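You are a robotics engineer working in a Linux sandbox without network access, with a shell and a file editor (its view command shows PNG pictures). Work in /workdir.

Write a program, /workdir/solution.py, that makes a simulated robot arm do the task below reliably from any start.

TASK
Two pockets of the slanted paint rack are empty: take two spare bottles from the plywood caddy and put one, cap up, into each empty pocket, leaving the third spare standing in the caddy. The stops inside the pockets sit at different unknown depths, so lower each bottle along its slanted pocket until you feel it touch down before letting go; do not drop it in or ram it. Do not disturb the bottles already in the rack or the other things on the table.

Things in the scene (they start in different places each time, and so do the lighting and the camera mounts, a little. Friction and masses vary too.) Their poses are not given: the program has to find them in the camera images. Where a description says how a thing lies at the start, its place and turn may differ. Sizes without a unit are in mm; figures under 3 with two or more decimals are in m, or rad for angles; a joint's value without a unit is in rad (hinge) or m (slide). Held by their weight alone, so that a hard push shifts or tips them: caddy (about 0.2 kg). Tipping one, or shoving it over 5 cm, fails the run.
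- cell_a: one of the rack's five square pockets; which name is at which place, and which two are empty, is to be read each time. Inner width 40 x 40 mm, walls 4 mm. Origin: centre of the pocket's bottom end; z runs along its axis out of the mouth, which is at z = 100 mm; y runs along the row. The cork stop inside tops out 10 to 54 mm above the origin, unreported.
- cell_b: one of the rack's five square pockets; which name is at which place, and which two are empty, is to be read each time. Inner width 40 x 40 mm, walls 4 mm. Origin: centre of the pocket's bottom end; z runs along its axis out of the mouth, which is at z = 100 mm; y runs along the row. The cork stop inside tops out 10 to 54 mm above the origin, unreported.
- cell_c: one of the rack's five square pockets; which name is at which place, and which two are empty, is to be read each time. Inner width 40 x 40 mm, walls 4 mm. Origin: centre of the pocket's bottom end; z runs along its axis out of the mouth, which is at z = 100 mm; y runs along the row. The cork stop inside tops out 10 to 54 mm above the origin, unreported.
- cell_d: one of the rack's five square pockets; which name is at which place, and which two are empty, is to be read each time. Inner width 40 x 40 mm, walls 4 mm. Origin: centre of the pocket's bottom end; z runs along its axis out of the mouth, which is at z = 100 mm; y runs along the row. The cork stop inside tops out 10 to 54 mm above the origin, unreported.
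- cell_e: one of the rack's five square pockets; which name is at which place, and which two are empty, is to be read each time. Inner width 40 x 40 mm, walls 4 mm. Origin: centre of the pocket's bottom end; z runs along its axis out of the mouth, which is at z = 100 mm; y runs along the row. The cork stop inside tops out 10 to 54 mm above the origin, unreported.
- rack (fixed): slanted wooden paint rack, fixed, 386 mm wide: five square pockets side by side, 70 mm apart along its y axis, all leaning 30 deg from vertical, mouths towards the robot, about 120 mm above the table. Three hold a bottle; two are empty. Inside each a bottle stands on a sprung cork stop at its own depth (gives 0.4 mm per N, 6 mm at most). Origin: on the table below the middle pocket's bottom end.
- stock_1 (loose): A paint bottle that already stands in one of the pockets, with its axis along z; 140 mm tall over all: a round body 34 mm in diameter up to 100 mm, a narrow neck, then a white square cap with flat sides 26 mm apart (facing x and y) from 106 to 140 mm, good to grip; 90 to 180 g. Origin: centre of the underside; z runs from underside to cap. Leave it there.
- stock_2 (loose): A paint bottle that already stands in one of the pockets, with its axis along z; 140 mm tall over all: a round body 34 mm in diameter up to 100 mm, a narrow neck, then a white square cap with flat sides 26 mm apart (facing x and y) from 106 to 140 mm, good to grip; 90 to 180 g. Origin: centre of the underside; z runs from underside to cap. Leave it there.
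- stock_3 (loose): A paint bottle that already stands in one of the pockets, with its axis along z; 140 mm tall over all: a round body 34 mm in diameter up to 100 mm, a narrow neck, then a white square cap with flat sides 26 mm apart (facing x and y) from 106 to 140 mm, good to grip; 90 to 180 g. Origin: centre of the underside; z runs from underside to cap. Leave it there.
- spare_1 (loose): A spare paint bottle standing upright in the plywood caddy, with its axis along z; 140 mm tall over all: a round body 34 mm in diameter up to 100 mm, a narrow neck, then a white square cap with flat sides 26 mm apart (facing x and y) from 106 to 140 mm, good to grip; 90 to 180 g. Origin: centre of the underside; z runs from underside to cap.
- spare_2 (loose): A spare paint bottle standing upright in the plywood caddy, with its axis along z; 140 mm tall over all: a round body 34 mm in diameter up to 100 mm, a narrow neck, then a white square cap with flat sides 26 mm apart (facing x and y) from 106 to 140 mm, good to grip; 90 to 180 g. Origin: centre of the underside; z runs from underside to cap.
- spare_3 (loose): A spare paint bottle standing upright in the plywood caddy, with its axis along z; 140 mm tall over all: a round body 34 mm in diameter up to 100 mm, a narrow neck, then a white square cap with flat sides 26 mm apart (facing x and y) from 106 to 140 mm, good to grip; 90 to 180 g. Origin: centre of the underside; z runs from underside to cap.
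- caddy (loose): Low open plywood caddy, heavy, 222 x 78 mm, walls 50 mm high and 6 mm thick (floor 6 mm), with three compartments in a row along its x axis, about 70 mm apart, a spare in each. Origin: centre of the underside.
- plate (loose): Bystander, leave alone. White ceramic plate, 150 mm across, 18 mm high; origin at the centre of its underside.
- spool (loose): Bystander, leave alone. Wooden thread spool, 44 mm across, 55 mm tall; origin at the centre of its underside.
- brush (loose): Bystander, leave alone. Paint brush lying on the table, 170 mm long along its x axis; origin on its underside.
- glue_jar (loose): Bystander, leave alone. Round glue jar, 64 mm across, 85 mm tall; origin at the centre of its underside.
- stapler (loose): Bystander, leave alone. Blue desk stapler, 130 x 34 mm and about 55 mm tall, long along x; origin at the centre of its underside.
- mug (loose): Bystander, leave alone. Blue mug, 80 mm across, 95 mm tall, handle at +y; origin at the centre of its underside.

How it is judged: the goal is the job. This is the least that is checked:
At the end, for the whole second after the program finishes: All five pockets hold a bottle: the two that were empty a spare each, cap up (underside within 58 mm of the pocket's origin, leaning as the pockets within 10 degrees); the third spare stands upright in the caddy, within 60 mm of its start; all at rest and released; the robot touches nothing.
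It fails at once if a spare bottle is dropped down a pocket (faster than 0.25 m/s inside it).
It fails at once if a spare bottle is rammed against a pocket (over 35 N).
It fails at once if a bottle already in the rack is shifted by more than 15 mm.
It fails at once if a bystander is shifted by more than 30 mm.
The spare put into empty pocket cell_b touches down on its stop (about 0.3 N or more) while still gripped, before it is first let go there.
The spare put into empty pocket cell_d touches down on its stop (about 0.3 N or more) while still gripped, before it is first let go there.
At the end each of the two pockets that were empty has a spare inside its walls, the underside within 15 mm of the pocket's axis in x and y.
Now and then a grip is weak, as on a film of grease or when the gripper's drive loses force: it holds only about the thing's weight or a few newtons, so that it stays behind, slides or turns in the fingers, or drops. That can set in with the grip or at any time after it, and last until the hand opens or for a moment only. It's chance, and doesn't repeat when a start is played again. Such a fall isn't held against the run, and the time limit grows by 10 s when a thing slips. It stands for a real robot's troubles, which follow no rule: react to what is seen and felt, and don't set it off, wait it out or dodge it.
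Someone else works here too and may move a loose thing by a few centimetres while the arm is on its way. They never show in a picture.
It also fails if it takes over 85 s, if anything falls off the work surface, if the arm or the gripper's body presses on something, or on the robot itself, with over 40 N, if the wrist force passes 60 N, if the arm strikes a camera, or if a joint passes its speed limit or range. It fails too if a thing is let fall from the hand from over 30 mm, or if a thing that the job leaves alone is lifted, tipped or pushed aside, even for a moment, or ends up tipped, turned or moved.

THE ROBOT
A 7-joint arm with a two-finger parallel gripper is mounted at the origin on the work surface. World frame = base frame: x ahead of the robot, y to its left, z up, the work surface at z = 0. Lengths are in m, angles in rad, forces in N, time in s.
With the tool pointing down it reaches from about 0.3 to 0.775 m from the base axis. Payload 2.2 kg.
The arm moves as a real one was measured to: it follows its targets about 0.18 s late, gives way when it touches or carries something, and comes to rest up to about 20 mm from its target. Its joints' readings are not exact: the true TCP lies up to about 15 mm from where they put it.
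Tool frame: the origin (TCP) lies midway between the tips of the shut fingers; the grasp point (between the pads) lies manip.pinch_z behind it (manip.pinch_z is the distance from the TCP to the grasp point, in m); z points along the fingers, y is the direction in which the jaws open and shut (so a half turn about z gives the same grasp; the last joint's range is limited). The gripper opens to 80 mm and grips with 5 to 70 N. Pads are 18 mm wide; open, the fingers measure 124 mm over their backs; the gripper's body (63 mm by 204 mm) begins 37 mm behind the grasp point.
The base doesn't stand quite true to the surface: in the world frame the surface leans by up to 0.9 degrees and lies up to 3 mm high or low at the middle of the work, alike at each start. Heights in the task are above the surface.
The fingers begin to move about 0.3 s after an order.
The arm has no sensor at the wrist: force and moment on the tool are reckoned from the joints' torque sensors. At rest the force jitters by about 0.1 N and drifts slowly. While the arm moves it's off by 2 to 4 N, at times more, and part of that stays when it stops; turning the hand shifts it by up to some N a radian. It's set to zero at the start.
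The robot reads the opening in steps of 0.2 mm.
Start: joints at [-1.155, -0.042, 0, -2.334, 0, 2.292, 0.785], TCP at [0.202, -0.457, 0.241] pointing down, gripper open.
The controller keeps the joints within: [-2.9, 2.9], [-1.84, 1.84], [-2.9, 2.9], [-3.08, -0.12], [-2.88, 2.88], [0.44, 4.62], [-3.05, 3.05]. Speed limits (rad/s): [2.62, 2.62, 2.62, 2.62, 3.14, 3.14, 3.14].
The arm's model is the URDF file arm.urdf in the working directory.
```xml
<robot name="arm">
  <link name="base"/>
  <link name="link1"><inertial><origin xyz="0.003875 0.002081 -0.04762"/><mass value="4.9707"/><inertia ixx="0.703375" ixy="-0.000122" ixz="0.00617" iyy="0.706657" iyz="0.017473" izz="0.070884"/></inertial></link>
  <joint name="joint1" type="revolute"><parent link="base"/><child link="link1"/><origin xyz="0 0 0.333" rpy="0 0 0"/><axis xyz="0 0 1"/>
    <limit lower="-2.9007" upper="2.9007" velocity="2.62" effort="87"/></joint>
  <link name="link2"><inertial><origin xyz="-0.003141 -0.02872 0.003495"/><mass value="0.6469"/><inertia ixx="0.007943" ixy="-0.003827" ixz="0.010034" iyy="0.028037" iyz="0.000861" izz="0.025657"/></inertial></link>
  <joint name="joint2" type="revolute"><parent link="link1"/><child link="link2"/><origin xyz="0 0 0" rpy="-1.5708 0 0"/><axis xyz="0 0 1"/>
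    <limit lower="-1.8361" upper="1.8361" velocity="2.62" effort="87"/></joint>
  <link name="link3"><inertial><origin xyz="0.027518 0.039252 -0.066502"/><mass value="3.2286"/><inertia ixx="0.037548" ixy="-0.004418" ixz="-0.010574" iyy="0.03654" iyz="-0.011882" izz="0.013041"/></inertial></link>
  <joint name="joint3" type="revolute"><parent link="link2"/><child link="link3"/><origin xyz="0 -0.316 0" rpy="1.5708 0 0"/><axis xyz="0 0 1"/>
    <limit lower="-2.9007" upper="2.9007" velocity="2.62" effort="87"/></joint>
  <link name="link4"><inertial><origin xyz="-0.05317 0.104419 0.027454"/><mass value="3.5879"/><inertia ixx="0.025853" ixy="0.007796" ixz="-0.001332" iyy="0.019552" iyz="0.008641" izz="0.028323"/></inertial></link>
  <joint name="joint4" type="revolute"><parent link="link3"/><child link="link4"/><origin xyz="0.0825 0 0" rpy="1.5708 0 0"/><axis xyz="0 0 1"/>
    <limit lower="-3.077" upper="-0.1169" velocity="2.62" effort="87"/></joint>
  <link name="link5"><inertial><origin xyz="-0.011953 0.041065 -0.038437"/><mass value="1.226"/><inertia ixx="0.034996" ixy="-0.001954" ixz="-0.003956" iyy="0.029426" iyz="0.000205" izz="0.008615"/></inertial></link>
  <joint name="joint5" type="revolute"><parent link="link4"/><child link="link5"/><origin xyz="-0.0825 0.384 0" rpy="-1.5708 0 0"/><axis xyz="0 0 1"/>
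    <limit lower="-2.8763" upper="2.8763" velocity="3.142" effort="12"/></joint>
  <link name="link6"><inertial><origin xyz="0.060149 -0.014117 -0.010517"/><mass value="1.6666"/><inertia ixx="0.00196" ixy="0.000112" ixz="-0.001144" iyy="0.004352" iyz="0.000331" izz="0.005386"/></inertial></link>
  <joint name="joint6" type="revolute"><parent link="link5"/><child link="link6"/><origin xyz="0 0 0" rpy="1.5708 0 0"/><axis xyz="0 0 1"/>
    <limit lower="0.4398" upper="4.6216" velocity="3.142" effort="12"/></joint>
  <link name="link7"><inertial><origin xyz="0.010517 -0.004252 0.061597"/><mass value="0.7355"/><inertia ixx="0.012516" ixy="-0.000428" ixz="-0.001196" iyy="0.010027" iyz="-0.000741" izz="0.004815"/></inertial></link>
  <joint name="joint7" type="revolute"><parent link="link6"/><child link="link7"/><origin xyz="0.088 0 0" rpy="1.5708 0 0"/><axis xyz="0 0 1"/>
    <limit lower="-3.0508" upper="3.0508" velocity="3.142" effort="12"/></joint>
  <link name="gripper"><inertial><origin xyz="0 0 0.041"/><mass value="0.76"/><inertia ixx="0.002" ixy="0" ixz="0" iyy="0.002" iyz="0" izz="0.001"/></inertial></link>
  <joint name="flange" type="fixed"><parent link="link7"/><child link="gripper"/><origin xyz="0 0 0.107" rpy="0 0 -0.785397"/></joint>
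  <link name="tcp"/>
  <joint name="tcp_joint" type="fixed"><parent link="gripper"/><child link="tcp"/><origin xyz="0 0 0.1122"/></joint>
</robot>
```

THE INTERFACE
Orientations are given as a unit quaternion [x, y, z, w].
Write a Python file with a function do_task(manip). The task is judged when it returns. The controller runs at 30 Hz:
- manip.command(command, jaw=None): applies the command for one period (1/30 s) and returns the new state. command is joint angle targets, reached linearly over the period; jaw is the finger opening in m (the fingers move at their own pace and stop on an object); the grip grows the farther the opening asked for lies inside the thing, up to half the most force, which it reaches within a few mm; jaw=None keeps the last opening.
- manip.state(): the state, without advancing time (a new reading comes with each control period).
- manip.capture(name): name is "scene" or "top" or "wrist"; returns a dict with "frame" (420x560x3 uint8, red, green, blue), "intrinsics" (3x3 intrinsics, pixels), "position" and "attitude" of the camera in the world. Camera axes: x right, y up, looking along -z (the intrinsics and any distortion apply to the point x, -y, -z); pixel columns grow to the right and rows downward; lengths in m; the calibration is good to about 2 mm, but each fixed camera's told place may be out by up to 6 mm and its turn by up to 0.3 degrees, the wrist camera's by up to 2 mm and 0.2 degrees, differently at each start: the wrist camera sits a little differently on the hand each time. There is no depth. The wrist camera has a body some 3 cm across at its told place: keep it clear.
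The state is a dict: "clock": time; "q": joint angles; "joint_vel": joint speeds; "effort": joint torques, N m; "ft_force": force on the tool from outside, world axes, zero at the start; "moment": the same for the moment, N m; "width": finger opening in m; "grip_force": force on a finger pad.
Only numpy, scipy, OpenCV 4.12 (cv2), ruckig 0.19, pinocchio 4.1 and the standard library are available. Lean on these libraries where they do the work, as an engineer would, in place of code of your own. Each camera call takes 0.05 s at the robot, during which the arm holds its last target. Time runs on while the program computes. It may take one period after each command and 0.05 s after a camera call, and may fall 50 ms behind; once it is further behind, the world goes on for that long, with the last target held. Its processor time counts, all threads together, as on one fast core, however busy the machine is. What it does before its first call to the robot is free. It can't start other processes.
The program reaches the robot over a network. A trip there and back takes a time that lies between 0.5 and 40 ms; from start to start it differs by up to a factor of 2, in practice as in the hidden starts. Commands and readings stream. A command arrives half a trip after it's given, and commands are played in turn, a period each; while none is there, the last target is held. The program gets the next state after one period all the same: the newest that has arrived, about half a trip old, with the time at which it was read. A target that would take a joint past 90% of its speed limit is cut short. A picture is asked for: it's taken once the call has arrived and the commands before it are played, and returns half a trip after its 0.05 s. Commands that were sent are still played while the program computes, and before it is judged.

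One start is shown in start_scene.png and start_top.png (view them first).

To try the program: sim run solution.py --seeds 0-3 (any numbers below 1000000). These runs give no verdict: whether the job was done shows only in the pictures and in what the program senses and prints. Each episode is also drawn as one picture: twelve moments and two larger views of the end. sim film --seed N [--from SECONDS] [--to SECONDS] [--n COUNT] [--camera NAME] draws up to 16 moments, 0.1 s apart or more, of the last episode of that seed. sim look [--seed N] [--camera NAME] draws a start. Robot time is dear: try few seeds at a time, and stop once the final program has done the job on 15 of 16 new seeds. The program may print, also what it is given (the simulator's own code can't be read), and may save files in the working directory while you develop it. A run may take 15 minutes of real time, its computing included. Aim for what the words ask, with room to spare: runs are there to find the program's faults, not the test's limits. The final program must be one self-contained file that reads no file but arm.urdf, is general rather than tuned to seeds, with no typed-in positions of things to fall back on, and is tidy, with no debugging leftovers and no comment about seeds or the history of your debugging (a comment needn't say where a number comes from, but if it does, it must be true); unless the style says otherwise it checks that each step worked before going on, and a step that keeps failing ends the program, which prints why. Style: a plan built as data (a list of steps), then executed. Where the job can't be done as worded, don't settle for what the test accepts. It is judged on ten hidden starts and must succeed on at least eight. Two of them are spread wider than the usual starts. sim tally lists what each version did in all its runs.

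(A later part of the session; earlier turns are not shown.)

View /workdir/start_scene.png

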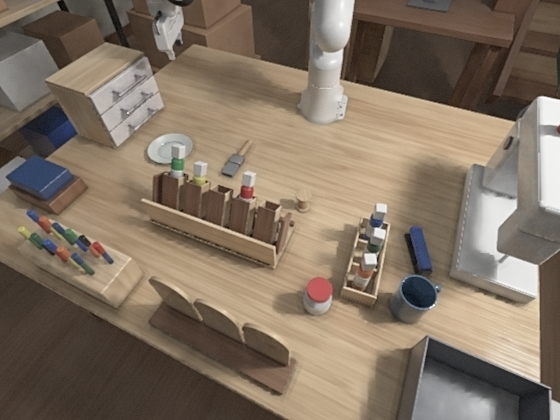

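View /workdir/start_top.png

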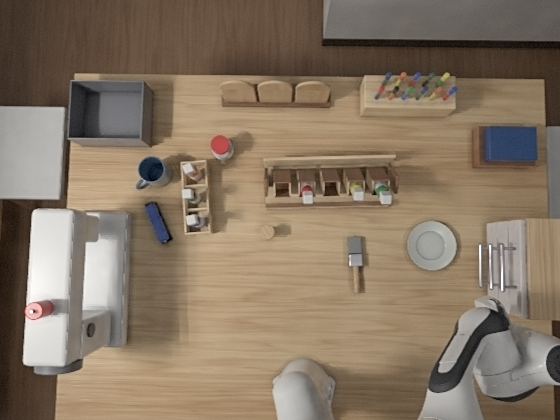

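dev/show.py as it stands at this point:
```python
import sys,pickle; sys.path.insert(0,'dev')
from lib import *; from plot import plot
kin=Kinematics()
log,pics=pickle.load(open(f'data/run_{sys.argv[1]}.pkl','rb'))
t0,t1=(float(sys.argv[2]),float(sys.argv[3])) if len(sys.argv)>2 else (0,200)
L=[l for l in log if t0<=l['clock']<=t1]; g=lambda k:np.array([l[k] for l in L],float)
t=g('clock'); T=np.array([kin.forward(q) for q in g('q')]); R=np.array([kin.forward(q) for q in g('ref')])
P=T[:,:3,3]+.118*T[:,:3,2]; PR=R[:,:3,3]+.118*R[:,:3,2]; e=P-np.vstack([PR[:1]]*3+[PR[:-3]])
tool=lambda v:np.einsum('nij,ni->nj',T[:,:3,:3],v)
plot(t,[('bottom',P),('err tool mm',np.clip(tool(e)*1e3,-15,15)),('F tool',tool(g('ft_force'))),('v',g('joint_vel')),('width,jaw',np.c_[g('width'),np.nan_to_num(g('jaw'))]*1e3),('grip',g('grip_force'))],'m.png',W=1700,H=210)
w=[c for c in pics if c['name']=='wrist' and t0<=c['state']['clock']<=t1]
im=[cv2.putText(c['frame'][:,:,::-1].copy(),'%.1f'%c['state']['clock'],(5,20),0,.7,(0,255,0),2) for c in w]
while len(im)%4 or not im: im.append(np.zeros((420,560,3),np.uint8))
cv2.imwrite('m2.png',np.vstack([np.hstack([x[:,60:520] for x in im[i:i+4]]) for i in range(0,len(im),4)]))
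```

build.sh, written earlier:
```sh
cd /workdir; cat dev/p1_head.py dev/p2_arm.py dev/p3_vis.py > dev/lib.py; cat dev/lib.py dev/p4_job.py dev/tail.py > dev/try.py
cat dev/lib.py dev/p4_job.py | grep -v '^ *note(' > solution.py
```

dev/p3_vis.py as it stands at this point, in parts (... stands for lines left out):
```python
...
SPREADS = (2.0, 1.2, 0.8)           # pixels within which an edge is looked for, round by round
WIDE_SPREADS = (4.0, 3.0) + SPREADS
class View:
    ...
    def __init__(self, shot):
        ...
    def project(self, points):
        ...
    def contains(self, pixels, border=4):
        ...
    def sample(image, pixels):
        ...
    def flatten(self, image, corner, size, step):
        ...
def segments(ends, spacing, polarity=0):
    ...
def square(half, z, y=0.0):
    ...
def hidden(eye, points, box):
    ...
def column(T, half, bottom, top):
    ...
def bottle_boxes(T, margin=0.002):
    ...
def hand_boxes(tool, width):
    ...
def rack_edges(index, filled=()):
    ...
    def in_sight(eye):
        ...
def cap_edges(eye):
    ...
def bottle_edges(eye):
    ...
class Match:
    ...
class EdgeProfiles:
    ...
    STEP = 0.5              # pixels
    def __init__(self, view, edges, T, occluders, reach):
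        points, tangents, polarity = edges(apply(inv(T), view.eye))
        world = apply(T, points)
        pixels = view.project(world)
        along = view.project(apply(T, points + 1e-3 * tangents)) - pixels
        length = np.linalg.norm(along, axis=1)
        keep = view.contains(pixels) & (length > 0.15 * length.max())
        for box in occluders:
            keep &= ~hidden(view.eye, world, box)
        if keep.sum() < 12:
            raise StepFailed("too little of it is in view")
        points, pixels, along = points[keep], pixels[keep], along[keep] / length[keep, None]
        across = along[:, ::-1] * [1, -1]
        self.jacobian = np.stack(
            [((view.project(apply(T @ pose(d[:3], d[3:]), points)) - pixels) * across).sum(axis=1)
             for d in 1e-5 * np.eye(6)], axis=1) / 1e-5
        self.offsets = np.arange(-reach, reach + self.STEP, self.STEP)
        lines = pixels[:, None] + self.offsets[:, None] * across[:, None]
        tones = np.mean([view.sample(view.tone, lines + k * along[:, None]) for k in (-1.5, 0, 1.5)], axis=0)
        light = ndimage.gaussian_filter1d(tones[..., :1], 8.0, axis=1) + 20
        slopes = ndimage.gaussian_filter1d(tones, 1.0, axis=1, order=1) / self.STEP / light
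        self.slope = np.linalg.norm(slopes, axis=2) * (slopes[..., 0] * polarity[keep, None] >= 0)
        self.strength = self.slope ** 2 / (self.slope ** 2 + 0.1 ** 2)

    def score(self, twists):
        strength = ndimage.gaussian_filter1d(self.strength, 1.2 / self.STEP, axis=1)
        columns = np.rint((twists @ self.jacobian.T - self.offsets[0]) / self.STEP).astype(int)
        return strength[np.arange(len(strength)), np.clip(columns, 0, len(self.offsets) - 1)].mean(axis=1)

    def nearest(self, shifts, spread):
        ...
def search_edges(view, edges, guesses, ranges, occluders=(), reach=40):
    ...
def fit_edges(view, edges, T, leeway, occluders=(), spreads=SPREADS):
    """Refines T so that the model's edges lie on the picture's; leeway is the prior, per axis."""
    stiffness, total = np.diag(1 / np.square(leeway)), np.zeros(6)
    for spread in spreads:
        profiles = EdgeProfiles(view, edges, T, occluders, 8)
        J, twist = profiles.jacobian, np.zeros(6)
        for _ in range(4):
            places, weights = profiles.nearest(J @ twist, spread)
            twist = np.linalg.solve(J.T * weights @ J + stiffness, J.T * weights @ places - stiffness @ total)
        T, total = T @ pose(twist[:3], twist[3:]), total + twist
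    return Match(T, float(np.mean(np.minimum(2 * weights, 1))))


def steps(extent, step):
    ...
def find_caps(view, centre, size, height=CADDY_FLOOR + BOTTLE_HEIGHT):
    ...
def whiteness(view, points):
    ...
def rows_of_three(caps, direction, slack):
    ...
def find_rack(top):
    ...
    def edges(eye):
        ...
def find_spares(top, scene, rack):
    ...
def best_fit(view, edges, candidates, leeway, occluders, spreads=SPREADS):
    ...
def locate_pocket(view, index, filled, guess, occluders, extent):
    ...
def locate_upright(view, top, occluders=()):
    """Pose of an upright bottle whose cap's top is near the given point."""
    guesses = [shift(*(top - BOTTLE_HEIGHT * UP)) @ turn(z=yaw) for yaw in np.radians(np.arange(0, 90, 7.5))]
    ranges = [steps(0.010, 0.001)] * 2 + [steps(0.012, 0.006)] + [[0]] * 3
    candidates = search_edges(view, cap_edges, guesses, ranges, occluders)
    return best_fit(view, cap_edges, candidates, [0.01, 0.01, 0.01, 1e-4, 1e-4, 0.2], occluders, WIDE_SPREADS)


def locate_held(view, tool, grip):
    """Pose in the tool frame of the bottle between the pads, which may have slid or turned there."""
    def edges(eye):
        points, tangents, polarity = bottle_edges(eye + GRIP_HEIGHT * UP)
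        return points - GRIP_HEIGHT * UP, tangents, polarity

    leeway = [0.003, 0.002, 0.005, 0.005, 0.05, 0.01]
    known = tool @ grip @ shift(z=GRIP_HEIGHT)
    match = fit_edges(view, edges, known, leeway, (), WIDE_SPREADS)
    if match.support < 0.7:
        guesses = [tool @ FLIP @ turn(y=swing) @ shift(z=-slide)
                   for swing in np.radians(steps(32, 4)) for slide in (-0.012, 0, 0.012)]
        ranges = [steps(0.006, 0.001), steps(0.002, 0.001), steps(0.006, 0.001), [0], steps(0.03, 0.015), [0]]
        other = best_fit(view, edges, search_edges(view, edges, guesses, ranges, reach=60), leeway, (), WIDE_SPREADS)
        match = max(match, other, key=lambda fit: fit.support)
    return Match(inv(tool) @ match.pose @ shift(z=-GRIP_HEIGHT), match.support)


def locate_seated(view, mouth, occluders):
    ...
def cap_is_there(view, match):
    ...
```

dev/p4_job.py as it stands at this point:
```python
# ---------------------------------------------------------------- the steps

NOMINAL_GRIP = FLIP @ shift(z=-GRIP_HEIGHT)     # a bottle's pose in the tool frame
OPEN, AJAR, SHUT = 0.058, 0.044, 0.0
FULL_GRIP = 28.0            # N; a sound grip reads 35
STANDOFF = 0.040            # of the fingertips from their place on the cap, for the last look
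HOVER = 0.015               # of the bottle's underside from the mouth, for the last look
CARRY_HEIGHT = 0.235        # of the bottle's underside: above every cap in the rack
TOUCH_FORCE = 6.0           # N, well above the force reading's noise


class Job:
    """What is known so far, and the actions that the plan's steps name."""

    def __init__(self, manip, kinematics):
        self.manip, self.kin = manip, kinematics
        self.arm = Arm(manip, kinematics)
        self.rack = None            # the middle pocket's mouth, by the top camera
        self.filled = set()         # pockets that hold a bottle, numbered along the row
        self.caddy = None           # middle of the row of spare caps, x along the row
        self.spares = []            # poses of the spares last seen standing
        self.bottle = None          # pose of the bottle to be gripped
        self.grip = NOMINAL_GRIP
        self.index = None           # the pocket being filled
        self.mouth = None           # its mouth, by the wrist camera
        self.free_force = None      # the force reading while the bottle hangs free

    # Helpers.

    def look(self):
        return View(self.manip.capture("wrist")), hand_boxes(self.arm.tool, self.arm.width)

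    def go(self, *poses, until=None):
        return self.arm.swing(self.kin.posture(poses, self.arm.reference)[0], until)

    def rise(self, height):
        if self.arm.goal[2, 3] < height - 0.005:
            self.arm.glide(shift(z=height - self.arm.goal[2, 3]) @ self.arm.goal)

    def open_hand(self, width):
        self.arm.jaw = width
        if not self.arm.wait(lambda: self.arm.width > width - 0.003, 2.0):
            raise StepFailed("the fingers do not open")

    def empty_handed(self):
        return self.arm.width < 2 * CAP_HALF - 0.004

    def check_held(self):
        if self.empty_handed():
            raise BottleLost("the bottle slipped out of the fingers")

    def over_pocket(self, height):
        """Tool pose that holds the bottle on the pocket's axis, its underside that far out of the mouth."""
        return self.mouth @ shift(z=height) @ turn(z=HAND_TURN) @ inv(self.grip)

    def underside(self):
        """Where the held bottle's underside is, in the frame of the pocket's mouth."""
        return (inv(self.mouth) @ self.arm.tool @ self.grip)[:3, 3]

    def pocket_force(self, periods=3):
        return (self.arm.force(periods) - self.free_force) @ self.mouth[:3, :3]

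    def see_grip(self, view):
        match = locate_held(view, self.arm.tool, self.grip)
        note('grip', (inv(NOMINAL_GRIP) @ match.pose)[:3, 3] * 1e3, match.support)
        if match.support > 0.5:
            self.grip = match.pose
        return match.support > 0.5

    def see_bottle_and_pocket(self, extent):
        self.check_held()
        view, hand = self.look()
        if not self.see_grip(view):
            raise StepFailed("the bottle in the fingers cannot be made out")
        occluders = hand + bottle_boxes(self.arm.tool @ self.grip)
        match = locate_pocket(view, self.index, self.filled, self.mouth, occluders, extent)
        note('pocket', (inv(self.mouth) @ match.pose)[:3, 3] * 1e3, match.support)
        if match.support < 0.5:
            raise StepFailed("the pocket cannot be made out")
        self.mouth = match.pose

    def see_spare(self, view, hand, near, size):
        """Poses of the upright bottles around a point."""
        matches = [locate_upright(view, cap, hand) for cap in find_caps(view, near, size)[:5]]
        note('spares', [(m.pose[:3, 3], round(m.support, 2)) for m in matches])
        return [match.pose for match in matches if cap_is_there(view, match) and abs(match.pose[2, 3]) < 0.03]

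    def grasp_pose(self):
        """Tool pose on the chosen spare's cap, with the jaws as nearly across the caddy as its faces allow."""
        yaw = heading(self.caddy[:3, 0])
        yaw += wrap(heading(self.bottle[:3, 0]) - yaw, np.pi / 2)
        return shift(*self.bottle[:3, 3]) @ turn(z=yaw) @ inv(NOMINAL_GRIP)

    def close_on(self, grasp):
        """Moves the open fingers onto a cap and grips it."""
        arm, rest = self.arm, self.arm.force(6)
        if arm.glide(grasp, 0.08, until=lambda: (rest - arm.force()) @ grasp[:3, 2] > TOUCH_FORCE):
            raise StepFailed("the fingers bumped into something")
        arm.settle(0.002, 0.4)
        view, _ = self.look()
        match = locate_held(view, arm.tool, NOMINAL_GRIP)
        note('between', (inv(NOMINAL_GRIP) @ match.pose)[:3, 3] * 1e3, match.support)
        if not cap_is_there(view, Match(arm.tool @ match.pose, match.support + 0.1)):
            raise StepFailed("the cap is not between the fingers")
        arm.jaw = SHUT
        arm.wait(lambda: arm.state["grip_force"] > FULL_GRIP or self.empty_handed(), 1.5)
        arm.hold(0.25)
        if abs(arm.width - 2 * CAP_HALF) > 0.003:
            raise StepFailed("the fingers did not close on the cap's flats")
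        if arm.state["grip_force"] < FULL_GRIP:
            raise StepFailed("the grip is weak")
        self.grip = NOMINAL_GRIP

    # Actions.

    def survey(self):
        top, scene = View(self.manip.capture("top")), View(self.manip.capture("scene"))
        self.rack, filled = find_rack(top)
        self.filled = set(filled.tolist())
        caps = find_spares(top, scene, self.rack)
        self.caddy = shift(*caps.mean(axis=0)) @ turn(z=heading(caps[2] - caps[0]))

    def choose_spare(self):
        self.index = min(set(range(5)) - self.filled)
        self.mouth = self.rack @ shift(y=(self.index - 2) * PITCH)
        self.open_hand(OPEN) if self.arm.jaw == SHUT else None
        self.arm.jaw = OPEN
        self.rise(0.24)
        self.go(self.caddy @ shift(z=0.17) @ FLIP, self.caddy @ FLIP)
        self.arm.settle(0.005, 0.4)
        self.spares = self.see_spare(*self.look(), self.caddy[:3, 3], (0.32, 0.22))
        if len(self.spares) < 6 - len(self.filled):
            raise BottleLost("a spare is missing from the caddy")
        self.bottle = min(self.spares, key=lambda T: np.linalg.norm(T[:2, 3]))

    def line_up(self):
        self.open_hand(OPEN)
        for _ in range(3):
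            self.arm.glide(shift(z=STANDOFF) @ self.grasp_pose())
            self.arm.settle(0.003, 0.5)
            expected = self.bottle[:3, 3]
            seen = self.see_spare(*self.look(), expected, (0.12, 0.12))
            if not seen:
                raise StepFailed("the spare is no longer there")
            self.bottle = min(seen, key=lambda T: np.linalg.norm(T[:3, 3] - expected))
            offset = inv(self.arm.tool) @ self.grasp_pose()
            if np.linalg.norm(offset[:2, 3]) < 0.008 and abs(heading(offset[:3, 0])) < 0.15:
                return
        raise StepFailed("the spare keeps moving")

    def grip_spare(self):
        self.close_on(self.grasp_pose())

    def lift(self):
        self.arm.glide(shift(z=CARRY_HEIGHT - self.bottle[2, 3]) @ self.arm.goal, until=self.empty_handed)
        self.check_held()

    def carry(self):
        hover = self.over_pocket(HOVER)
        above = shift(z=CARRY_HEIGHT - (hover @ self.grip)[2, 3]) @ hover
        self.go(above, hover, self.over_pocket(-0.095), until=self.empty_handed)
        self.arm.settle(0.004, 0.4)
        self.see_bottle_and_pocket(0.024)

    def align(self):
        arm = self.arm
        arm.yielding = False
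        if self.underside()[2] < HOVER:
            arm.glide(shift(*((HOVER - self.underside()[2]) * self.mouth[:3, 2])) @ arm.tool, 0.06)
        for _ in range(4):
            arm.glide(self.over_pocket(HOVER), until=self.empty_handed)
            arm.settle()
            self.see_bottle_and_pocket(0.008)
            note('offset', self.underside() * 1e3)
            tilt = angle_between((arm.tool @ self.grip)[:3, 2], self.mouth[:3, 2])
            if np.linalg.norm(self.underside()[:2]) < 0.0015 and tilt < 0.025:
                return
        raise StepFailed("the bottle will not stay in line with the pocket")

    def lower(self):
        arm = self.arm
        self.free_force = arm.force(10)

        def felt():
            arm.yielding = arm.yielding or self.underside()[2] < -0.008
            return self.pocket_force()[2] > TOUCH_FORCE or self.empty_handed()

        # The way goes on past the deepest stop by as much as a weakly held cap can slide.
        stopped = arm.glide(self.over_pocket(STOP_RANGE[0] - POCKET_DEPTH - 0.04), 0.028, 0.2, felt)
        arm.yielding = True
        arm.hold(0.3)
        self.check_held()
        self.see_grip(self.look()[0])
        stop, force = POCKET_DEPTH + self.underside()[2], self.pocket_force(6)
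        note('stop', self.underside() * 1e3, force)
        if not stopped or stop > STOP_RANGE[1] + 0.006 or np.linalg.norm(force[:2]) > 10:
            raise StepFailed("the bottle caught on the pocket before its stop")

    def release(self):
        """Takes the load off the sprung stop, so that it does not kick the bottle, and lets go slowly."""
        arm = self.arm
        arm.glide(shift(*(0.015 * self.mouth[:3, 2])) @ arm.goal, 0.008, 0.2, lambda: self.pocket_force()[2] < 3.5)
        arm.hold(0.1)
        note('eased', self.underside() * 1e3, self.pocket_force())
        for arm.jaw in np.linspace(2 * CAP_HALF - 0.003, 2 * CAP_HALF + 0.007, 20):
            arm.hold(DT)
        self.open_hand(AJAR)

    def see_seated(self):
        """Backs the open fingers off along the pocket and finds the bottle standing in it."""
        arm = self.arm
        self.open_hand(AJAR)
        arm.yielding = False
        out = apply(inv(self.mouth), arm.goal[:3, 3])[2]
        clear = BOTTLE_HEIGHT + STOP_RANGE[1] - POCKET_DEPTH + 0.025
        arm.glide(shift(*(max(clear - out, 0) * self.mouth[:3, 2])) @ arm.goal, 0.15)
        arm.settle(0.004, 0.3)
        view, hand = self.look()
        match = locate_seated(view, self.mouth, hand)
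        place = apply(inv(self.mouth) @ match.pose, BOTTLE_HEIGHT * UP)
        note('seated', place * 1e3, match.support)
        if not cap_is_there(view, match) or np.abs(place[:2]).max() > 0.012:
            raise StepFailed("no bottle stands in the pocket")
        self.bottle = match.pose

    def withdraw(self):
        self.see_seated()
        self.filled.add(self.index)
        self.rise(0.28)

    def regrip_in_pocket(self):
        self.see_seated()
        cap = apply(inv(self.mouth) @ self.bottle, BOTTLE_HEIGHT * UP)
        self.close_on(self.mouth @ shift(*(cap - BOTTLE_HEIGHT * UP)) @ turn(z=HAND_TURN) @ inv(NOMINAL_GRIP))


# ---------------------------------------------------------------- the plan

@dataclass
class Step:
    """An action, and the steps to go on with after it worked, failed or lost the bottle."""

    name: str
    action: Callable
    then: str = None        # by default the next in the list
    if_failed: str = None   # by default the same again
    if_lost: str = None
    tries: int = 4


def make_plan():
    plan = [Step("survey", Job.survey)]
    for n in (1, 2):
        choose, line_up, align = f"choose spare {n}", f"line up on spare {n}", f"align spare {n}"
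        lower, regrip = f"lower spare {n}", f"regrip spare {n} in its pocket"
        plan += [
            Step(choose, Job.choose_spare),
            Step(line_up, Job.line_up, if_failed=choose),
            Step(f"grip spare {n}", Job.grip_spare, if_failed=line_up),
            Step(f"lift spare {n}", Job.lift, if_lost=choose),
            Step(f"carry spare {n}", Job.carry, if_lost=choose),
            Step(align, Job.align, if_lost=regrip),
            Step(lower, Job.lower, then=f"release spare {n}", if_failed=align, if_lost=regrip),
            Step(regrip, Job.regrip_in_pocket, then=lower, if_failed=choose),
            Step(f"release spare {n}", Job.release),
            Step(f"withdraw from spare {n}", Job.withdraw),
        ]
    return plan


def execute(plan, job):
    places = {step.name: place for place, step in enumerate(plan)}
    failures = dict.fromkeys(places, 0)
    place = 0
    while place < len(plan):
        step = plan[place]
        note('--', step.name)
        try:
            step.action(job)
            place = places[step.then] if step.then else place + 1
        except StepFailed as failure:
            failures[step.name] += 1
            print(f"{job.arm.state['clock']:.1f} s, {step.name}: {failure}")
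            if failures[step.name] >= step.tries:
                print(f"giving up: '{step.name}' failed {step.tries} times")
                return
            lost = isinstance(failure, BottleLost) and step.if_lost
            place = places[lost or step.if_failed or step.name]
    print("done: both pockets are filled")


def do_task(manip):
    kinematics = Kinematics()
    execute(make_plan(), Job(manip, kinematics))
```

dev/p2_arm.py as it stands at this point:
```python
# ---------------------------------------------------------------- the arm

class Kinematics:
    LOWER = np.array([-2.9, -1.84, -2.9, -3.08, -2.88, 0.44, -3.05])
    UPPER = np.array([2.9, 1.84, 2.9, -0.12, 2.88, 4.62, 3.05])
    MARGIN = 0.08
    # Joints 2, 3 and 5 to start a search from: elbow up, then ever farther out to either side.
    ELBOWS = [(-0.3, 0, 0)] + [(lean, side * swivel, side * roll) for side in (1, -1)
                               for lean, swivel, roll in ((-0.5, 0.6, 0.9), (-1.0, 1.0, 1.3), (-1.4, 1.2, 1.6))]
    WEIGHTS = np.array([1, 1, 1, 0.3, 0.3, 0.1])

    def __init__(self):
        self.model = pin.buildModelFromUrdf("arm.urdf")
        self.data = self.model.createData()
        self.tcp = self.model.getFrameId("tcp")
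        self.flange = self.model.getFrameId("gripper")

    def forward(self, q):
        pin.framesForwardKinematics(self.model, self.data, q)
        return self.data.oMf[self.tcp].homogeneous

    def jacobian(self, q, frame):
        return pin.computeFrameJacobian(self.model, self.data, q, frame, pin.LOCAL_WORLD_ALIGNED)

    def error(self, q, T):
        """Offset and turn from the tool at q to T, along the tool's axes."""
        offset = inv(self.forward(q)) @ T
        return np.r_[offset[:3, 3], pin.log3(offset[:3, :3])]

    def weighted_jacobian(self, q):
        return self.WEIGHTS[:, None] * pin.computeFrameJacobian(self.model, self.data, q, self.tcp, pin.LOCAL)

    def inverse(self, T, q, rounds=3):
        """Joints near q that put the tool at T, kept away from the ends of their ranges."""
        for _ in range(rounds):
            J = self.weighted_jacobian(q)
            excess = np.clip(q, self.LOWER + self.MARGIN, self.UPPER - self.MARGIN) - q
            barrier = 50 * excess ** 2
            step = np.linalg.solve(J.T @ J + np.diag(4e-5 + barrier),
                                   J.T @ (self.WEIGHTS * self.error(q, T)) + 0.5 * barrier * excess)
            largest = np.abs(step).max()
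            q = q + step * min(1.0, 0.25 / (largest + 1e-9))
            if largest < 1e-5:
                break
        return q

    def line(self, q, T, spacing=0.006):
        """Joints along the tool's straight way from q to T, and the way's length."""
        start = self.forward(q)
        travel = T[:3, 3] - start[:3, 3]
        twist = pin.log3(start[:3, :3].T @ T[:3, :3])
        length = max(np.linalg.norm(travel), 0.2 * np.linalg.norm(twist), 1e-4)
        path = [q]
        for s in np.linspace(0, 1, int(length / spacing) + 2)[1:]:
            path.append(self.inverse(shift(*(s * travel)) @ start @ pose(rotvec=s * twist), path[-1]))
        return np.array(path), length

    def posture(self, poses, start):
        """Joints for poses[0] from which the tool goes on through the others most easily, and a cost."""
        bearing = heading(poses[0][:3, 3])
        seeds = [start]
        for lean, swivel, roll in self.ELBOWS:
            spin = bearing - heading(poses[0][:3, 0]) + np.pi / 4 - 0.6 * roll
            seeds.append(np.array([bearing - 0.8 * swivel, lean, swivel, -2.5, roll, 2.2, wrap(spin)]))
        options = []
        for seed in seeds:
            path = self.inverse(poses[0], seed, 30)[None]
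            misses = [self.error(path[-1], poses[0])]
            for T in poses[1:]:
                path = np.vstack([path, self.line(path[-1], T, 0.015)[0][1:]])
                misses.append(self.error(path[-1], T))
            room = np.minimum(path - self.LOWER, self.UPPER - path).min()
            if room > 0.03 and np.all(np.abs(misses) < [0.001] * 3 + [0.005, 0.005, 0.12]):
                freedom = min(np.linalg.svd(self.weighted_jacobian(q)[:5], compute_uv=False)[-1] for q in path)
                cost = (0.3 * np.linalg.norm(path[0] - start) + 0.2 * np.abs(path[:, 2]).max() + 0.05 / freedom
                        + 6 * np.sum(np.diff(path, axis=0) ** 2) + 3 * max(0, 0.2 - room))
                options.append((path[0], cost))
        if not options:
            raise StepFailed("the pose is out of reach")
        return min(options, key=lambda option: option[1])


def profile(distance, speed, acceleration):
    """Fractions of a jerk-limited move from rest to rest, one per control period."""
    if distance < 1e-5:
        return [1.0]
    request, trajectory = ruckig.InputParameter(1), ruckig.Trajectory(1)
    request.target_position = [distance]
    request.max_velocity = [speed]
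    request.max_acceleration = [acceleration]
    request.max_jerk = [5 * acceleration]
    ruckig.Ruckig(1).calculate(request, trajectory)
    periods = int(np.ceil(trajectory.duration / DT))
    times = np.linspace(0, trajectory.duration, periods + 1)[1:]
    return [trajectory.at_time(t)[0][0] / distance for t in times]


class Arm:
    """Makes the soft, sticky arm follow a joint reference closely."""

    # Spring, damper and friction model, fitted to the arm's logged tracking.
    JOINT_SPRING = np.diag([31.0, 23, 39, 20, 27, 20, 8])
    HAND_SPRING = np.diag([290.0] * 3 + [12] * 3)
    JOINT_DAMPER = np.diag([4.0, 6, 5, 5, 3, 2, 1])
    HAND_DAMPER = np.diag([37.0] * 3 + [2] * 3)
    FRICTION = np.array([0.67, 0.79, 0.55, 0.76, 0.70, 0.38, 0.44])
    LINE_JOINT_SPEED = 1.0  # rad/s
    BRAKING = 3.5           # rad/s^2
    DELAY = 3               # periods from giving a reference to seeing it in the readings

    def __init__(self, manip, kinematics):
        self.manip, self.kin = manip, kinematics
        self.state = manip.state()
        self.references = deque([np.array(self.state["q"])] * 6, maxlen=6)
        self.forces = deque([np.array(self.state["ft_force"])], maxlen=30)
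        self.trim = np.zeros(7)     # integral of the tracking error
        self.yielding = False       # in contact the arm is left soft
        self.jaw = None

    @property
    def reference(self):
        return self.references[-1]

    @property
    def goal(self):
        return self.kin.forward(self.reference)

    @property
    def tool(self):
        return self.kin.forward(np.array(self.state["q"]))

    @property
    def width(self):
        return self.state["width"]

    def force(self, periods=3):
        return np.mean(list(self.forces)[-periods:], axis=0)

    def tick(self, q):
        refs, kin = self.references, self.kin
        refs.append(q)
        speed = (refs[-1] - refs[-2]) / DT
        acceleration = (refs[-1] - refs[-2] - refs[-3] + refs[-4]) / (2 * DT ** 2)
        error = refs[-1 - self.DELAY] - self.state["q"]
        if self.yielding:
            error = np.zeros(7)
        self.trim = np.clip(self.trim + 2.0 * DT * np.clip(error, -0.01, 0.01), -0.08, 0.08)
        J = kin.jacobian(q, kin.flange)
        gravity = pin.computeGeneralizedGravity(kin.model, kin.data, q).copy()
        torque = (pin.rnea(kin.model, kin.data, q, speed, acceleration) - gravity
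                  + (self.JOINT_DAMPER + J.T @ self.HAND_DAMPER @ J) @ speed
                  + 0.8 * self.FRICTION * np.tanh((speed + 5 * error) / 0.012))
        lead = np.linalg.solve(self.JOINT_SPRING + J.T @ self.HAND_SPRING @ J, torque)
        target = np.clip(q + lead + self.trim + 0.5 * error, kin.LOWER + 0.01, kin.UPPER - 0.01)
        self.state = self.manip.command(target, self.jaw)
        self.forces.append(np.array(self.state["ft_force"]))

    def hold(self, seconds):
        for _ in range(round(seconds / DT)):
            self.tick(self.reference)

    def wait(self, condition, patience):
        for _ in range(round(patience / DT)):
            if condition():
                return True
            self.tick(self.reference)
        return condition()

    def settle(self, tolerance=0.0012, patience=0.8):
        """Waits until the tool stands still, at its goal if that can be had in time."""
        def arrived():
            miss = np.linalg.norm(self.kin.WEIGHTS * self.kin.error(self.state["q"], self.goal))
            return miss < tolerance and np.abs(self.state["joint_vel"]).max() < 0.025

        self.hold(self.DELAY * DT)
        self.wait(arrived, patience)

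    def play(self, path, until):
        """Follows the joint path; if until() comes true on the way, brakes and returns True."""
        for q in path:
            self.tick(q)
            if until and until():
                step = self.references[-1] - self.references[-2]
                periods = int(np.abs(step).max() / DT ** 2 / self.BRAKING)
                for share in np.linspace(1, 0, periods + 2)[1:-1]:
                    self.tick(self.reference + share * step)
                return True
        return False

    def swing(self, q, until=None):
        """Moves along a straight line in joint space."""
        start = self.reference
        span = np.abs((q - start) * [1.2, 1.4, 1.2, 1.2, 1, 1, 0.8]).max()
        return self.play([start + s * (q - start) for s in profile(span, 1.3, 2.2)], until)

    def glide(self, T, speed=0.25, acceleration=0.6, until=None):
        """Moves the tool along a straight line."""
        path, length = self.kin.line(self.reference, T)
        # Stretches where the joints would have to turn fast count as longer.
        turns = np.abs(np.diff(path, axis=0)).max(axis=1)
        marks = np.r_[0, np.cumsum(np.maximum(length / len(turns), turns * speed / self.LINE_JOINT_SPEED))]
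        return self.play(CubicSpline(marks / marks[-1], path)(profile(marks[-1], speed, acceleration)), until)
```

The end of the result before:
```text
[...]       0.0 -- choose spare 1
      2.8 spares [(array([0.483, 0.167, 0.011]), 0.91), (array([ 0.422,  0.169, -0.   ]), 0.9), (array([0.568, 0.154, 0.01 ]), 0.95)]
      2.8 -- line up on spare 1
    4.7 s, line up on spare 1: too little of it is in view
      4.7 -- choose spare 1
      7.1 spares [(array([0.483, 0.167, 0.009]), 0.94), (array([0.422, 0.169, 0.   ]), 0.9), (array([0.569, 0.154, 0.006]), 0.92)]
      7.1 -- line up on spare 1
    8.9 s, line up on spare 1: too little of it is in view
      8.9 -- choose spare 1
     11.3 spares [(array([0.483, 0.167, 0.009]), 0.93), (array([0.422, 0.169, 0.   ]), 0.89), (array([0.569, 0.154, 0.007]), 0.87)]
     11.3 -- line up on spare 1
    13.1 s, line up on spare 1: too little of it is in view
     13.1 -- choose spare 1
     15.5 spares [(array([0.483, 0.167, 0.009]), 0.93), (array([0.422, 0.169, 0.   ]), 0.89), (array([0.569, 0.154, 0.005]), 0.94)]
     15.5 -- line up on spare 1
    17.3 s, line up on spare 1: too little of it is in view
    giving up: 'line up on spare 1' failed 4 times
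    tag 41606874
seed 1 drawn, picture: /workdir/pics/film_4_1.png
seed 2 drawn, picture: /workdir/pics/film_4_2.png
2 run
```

```bash
cd /workdir; python3 - <<'E'
s=open('dev/p3_vis.py').read()
s=s.replace('''        if keep.sum() < 12:
            raise StepFailed("too little of it is in view")
''','''        self.in_view = min(1.0, keep.sum() / 25)     # a few points prove little
        keep[0] |= not keep.any()
''')
s=s.replace("len(self.offsets) - 1)].mean(axis=1)","len(self.offsets) - 1)].mean(axis=1) * self.in_view")
s=s.replace("float(np.mean(np.minimum(2 * weights, 1)))","float(np.mean(np.minimum(2 * weights, 1))) * profiles.in_view")
s=s.replace("""        return strength[np.arange(len(strength)), np.clip(columns, 0, len(self.offsets) - 1)].mean(axis=1) * self.in_view""","""        columns = np.clip(columns, 0, len(self.offsets) - 1)
        return strength[np.arange(len(strength)), columns].mean(axis=1) * self.in_view""")
s=s.replace("along[keep] / length[keep, None]","along[keep] / (length[keep, None] + 1e-12)")
open('dev/p3_vis.py','w').write(s)
E
sed -i 's/see_bottle_and_pocket(0.024)/see_bottle_and_pocket(0.030)/' dev/p4_job.py; sh dev/build.sh; python3 dev/show.py 40461319 8 27.2
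```

View /workdir/m.png

View /workdir/pics/film_4_1.png

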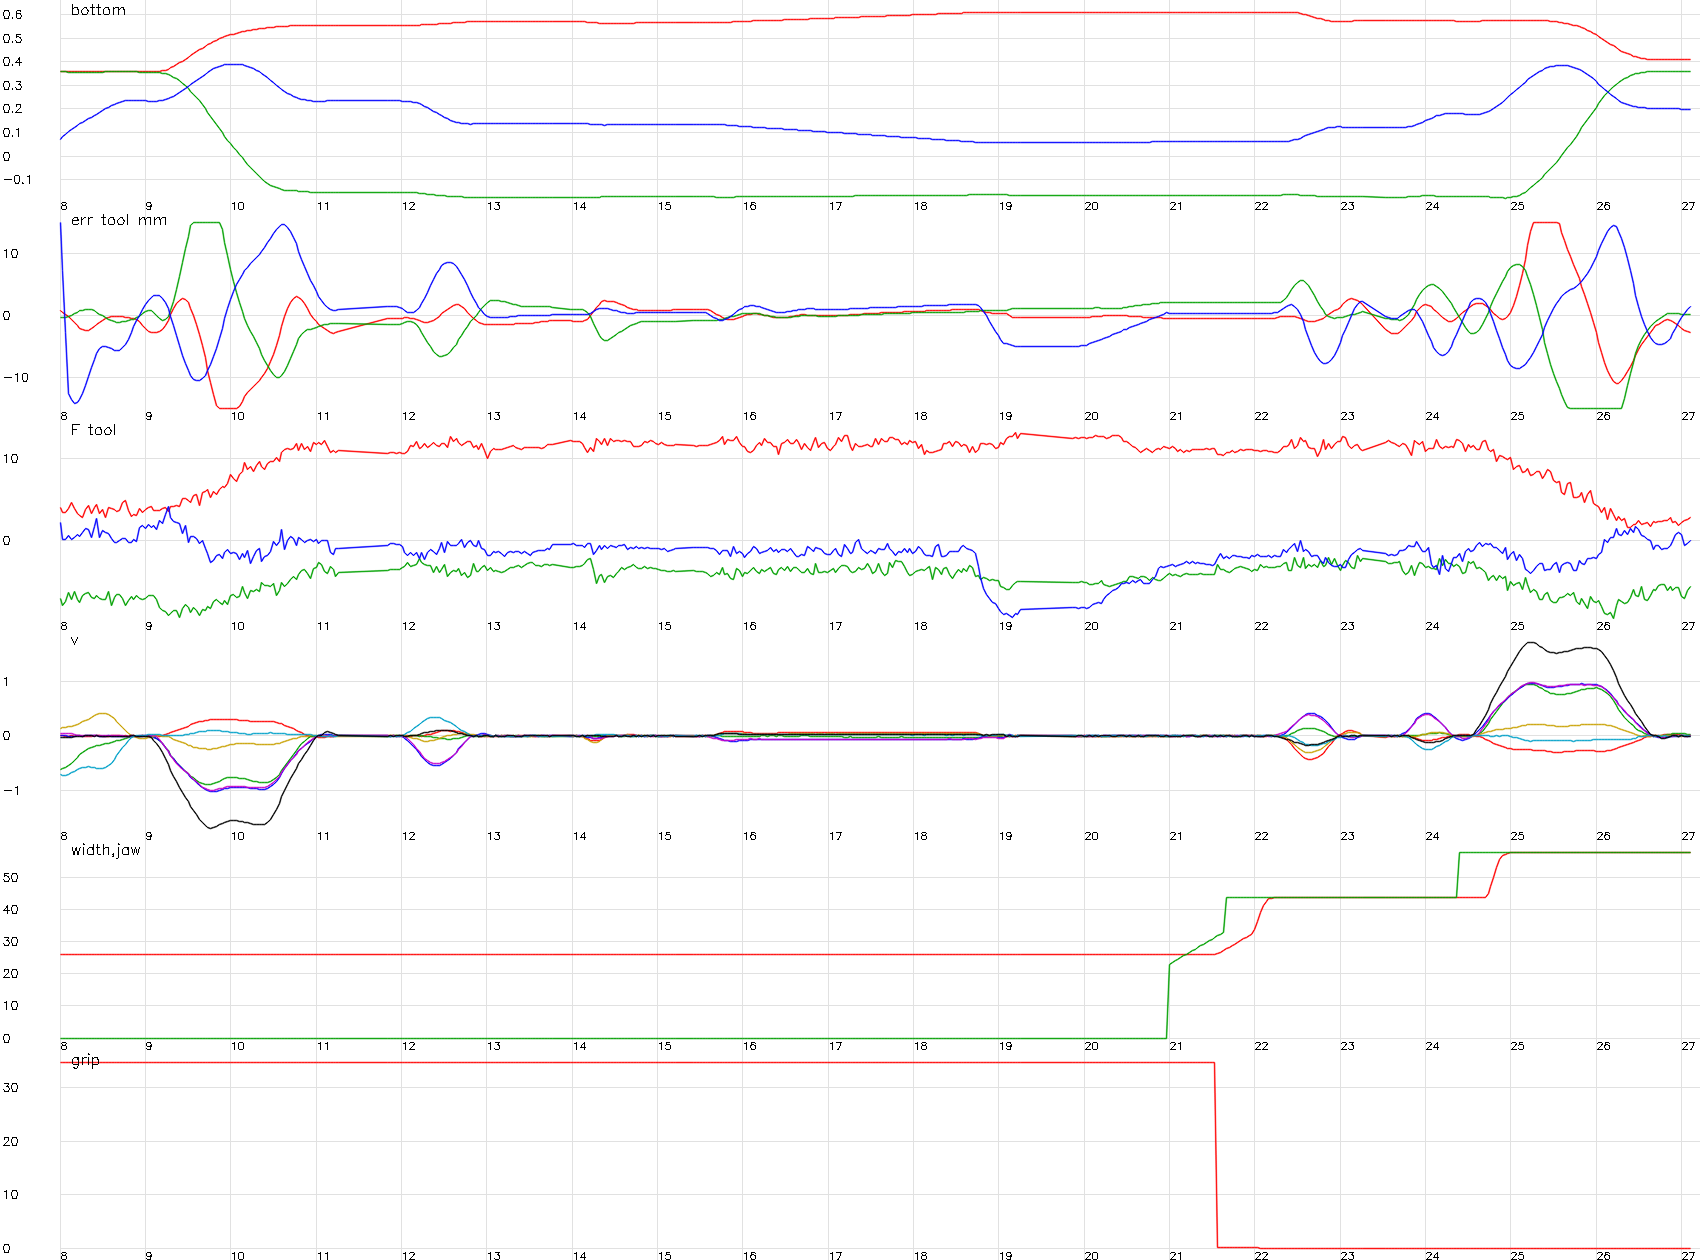

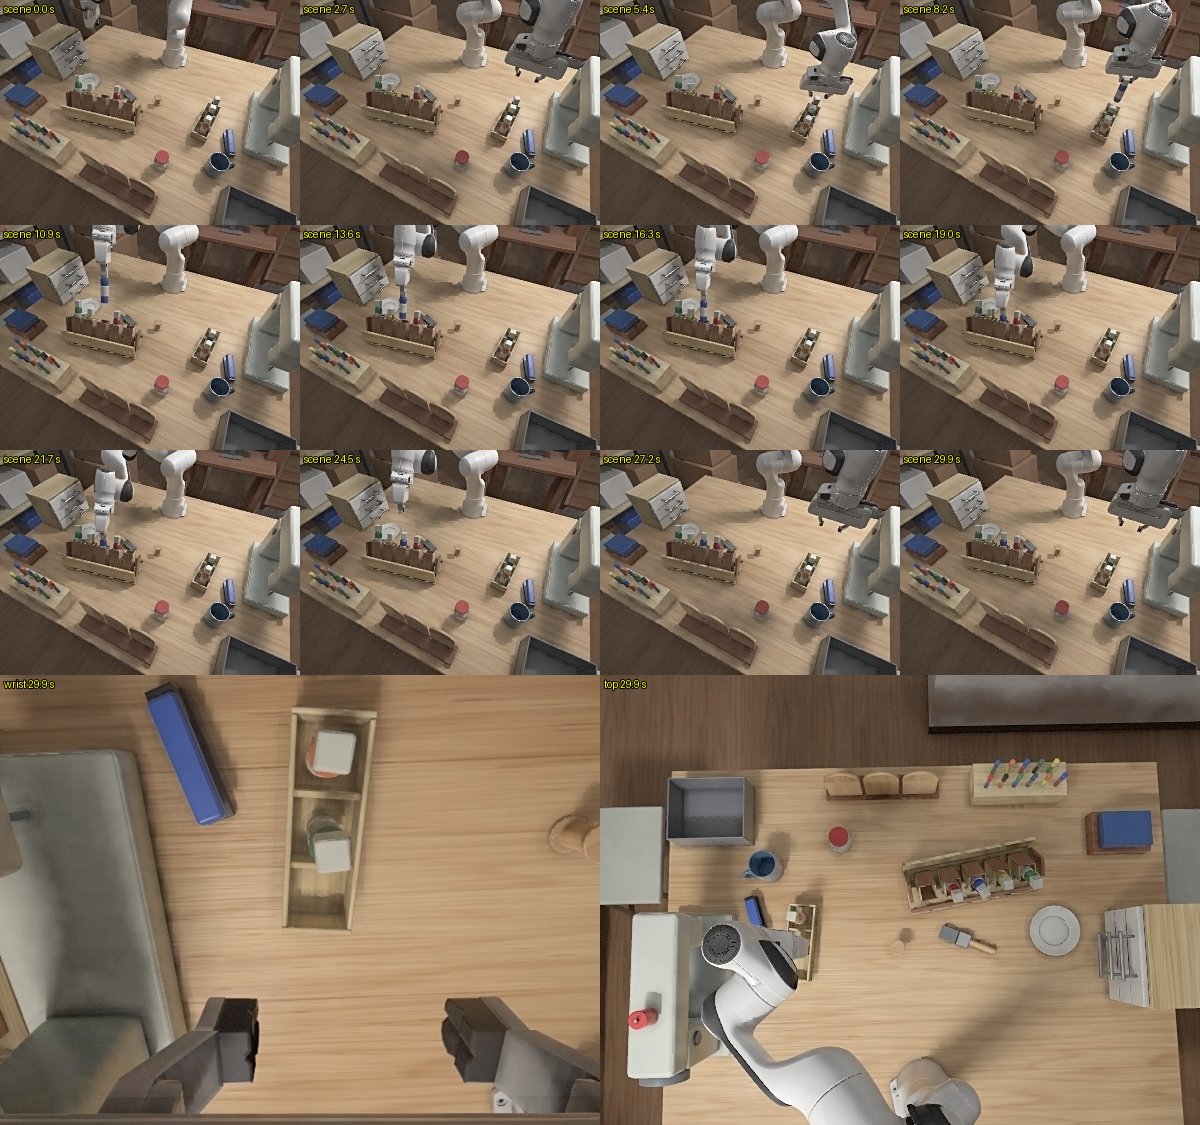

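```bash
cd /workdir; python3 - <<'E'
s=open('dev/p2_arm.py').read()
a=s.index('    def swing('); b=s.index('    def glide(')
s=s[:a]+'''    def swing(self, q, until=None):
        """Moves to the joints q by a way on which the tool's height changes evenly."""
        path = self.kin.level(self.reference, q)
        turns = np.abs(np.diff(path, axis=0) * [1.2, 1.4, 1.2, 1.2, 1, 1, 0.8]).max(axis=1)
        marks = np.r_[0, np.cumsum(0.5 * (turns + turns.mean()) + 1e-6)]
        return self.play(CubicSpline(marks / marks[-1], path)(profile(marks[-1], 1.3, 2.0)), until)

'''+s[b:]
s=s.replace('''    def posture(self''','''    def level(self, start, end):
        """The straight way in joint space, bent so that the tool's height changes evenly."""
        path = np.linspace(start, end, 7)
        heights = np.linspace(self.forward(start)[2, 3], self.forward(end)[2, 3], len(path))
        for q, height in zip(path[1:-1], heights[1:-1]):
            T = self.forward(q)
            T[2, 3] = height
            q[:] = self.inverse(T, q, 12, damping=5e-3)
        return path

    def posture(self''')
s=s.replace("def inverse(self, T, q, rounds=3):","def inverse(self, T, q, rounds=3, damping=4e-5):").replace("np.diag(4e-5 + barrier)","np.diag(damping + barrier)").replace("DELAY = 3 ","DELAY = 2 ").replace("self.hold(self.DELAY * DT)","self.hold(0.1)")
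open('dev/p2_arm.py','w').write(s)
s=open('dev/p3_vis.py').read()
s=s.replace("def locate_held(view, tool, grip):","def locate_held(view, tool, grip, occluders=()):").replace("known, leeway, (), ","known, leeway, occluders, ").replace("""        other = best_fit(view, edges, search_edges(view, edges, guesses, ranges, reach=60), leeway, (), WIDE_SPREADS)
""","""        candidates = search_edges(view, edges, guesses, ranges, occluders, 60)
        other = best_fit(view, edges, candidates, leeway, occluders, WIDE_SPREADS)
""")
open('dev/p3_vis.py','w').write(s)
s=open('dev/p4_job.py').read()
s=s.replace("locate_held(view, self.arm.tool, self.grip)","locate_held(view, self.arm.tool, self.grip, [self.pocket_box()])").replace("locate_held(view, arm.tool, NOMINAL_GRIP)","locate_held(view, arm.tool, NOMINAL_GRIP, [self.pocket_box()])")
s=s.replace("    def pocket_force(","    def pocket_box(self):\n        return column(self.mouth, POCKET_OUTER, -POCKET_DEPTH, 0)\n\n    def pocket_force(")
open('dev/p4_job.py','w').write(s)
E
sh dev/build.sh
cat > dev/reach3.py <<'E'
import sys,time; sys.path.insert(0,'dev')
from lib import *
np.set_printoptions(suppress=True,precision=2,linewidth=190)
kin=Kinematics()
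def pocket(x,y,ry): return shift(x,y,.12)@turn(z=ry)@turn(y=-LEAN)
def hand(P,h): return P@shift(z=h+.118)@turn(z=np.radians(110))@FLIP
class Fake:
    def state(s): return dict(q=np.array([-1.155,-.042,0,-2.334,0,2.292,.785]),ft_force=np.zeros(3))
rng=np.random.default_rng(1); R=[]
for i in range(150):
    a=Arm(Fake(),kin); Q=[a.reference]
    def tick(q): a.references.append(q); Q.append(q)
    a.tick=tick
    C=shift(rng.uniform(.34,.62),rng.uniform(.12,.43),.146)@turn(z=rng.uniform(-.4,.4)); x=[]
    try:
      for n in range(2):
        k=len(Q); a.swing(kin.posture([C@shift(z=.17)@FLIP,C@FLIP],a.reference)[0]); z0=min(kin.forward(q)[2,3] for q in Q[k:])
        G=C@shift(x=-.07+.07*n,z=-.022)@turn(z=rng.uniform(-.78,.78))@FLIP
        a.glide(shift(z=.04)@G); a.glide(G,.08); e=np.abs(kin.error(a.reference,G)).max(); a.glide(shift(z=.229)@G)
        P=pocket(rng.uniform(.43,.68),rng.uniform(-.35,.2),rng.uniform(-.3,.3)); ps=[shift(z=.1)@hand(P,.015),hand(P,.015),hand(P,-.095)]
        k=len(Q); a.swing(kin.posture(ps,a.reference)[0]); B=np.array([apply(kin.forward(q),[0,0,.118]) for q in Q[k:]])
        a.glide(ps[1]); a.glide(ps[2],.028); e=max(e,np.abs(kin.error(a.reference,ps[2])).max()); a.glide(hand(P,0),.15); a.glide(shift(z=.05)@a.goal)
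        x.append([z0,B[:,2].min(),B[:,2].max(),np.abs(np.diff(B,2,axis=0)).max()*900,B[:,1].max()-B[0,1],B[:,0].max(),len(B)/30,e*1e3])
    except StepFailed: print('fail',P[:3,3],C[:3,3]); continue
    Q=np.array(Q); R+=[r+[np.abs(np.diff(Q,axis=0)/[2.62,2.62,2.62,2.62,3.14,3.14,3.14]).max()*30,np.minimum(Q-kin.LOWER,kin.UPPER-Q).min(),np.abs(np.diff(Q,2,axis=0)).max()*900] for r in x]
print('z0 bmin bmax acc ymore xmax T err vshare room qacc'); print(np.percentile(R,[0,10,50,90,100],axis=0))
E
OMP_NUM_THREADS=1 python3 dev/reach3.py
```

```text
z0 bmin bmax acc ymore xmax T err vshare room qacc
[[0.24 0.23 0.23 0.17 0.   0.42 1.43 0.   0.41 0.1  2.32]
 [0.24 0.23 0.23 0.45 0.   0.48 2.07 0.   0.45 0.18 2.52]
 [0.25 0.23 0.24 0.67 0.   0.57 2.37 0.   0.51 0.4  2.93]
 [0.27 0.23 0.25 0.89 0.   0.64 2.83 0.   0.54 0.5  3.75]
 [0.27 0.23 0.26 1.34 0.06 0.69 3.63 0.   0.56 0.73 4.17]]
```

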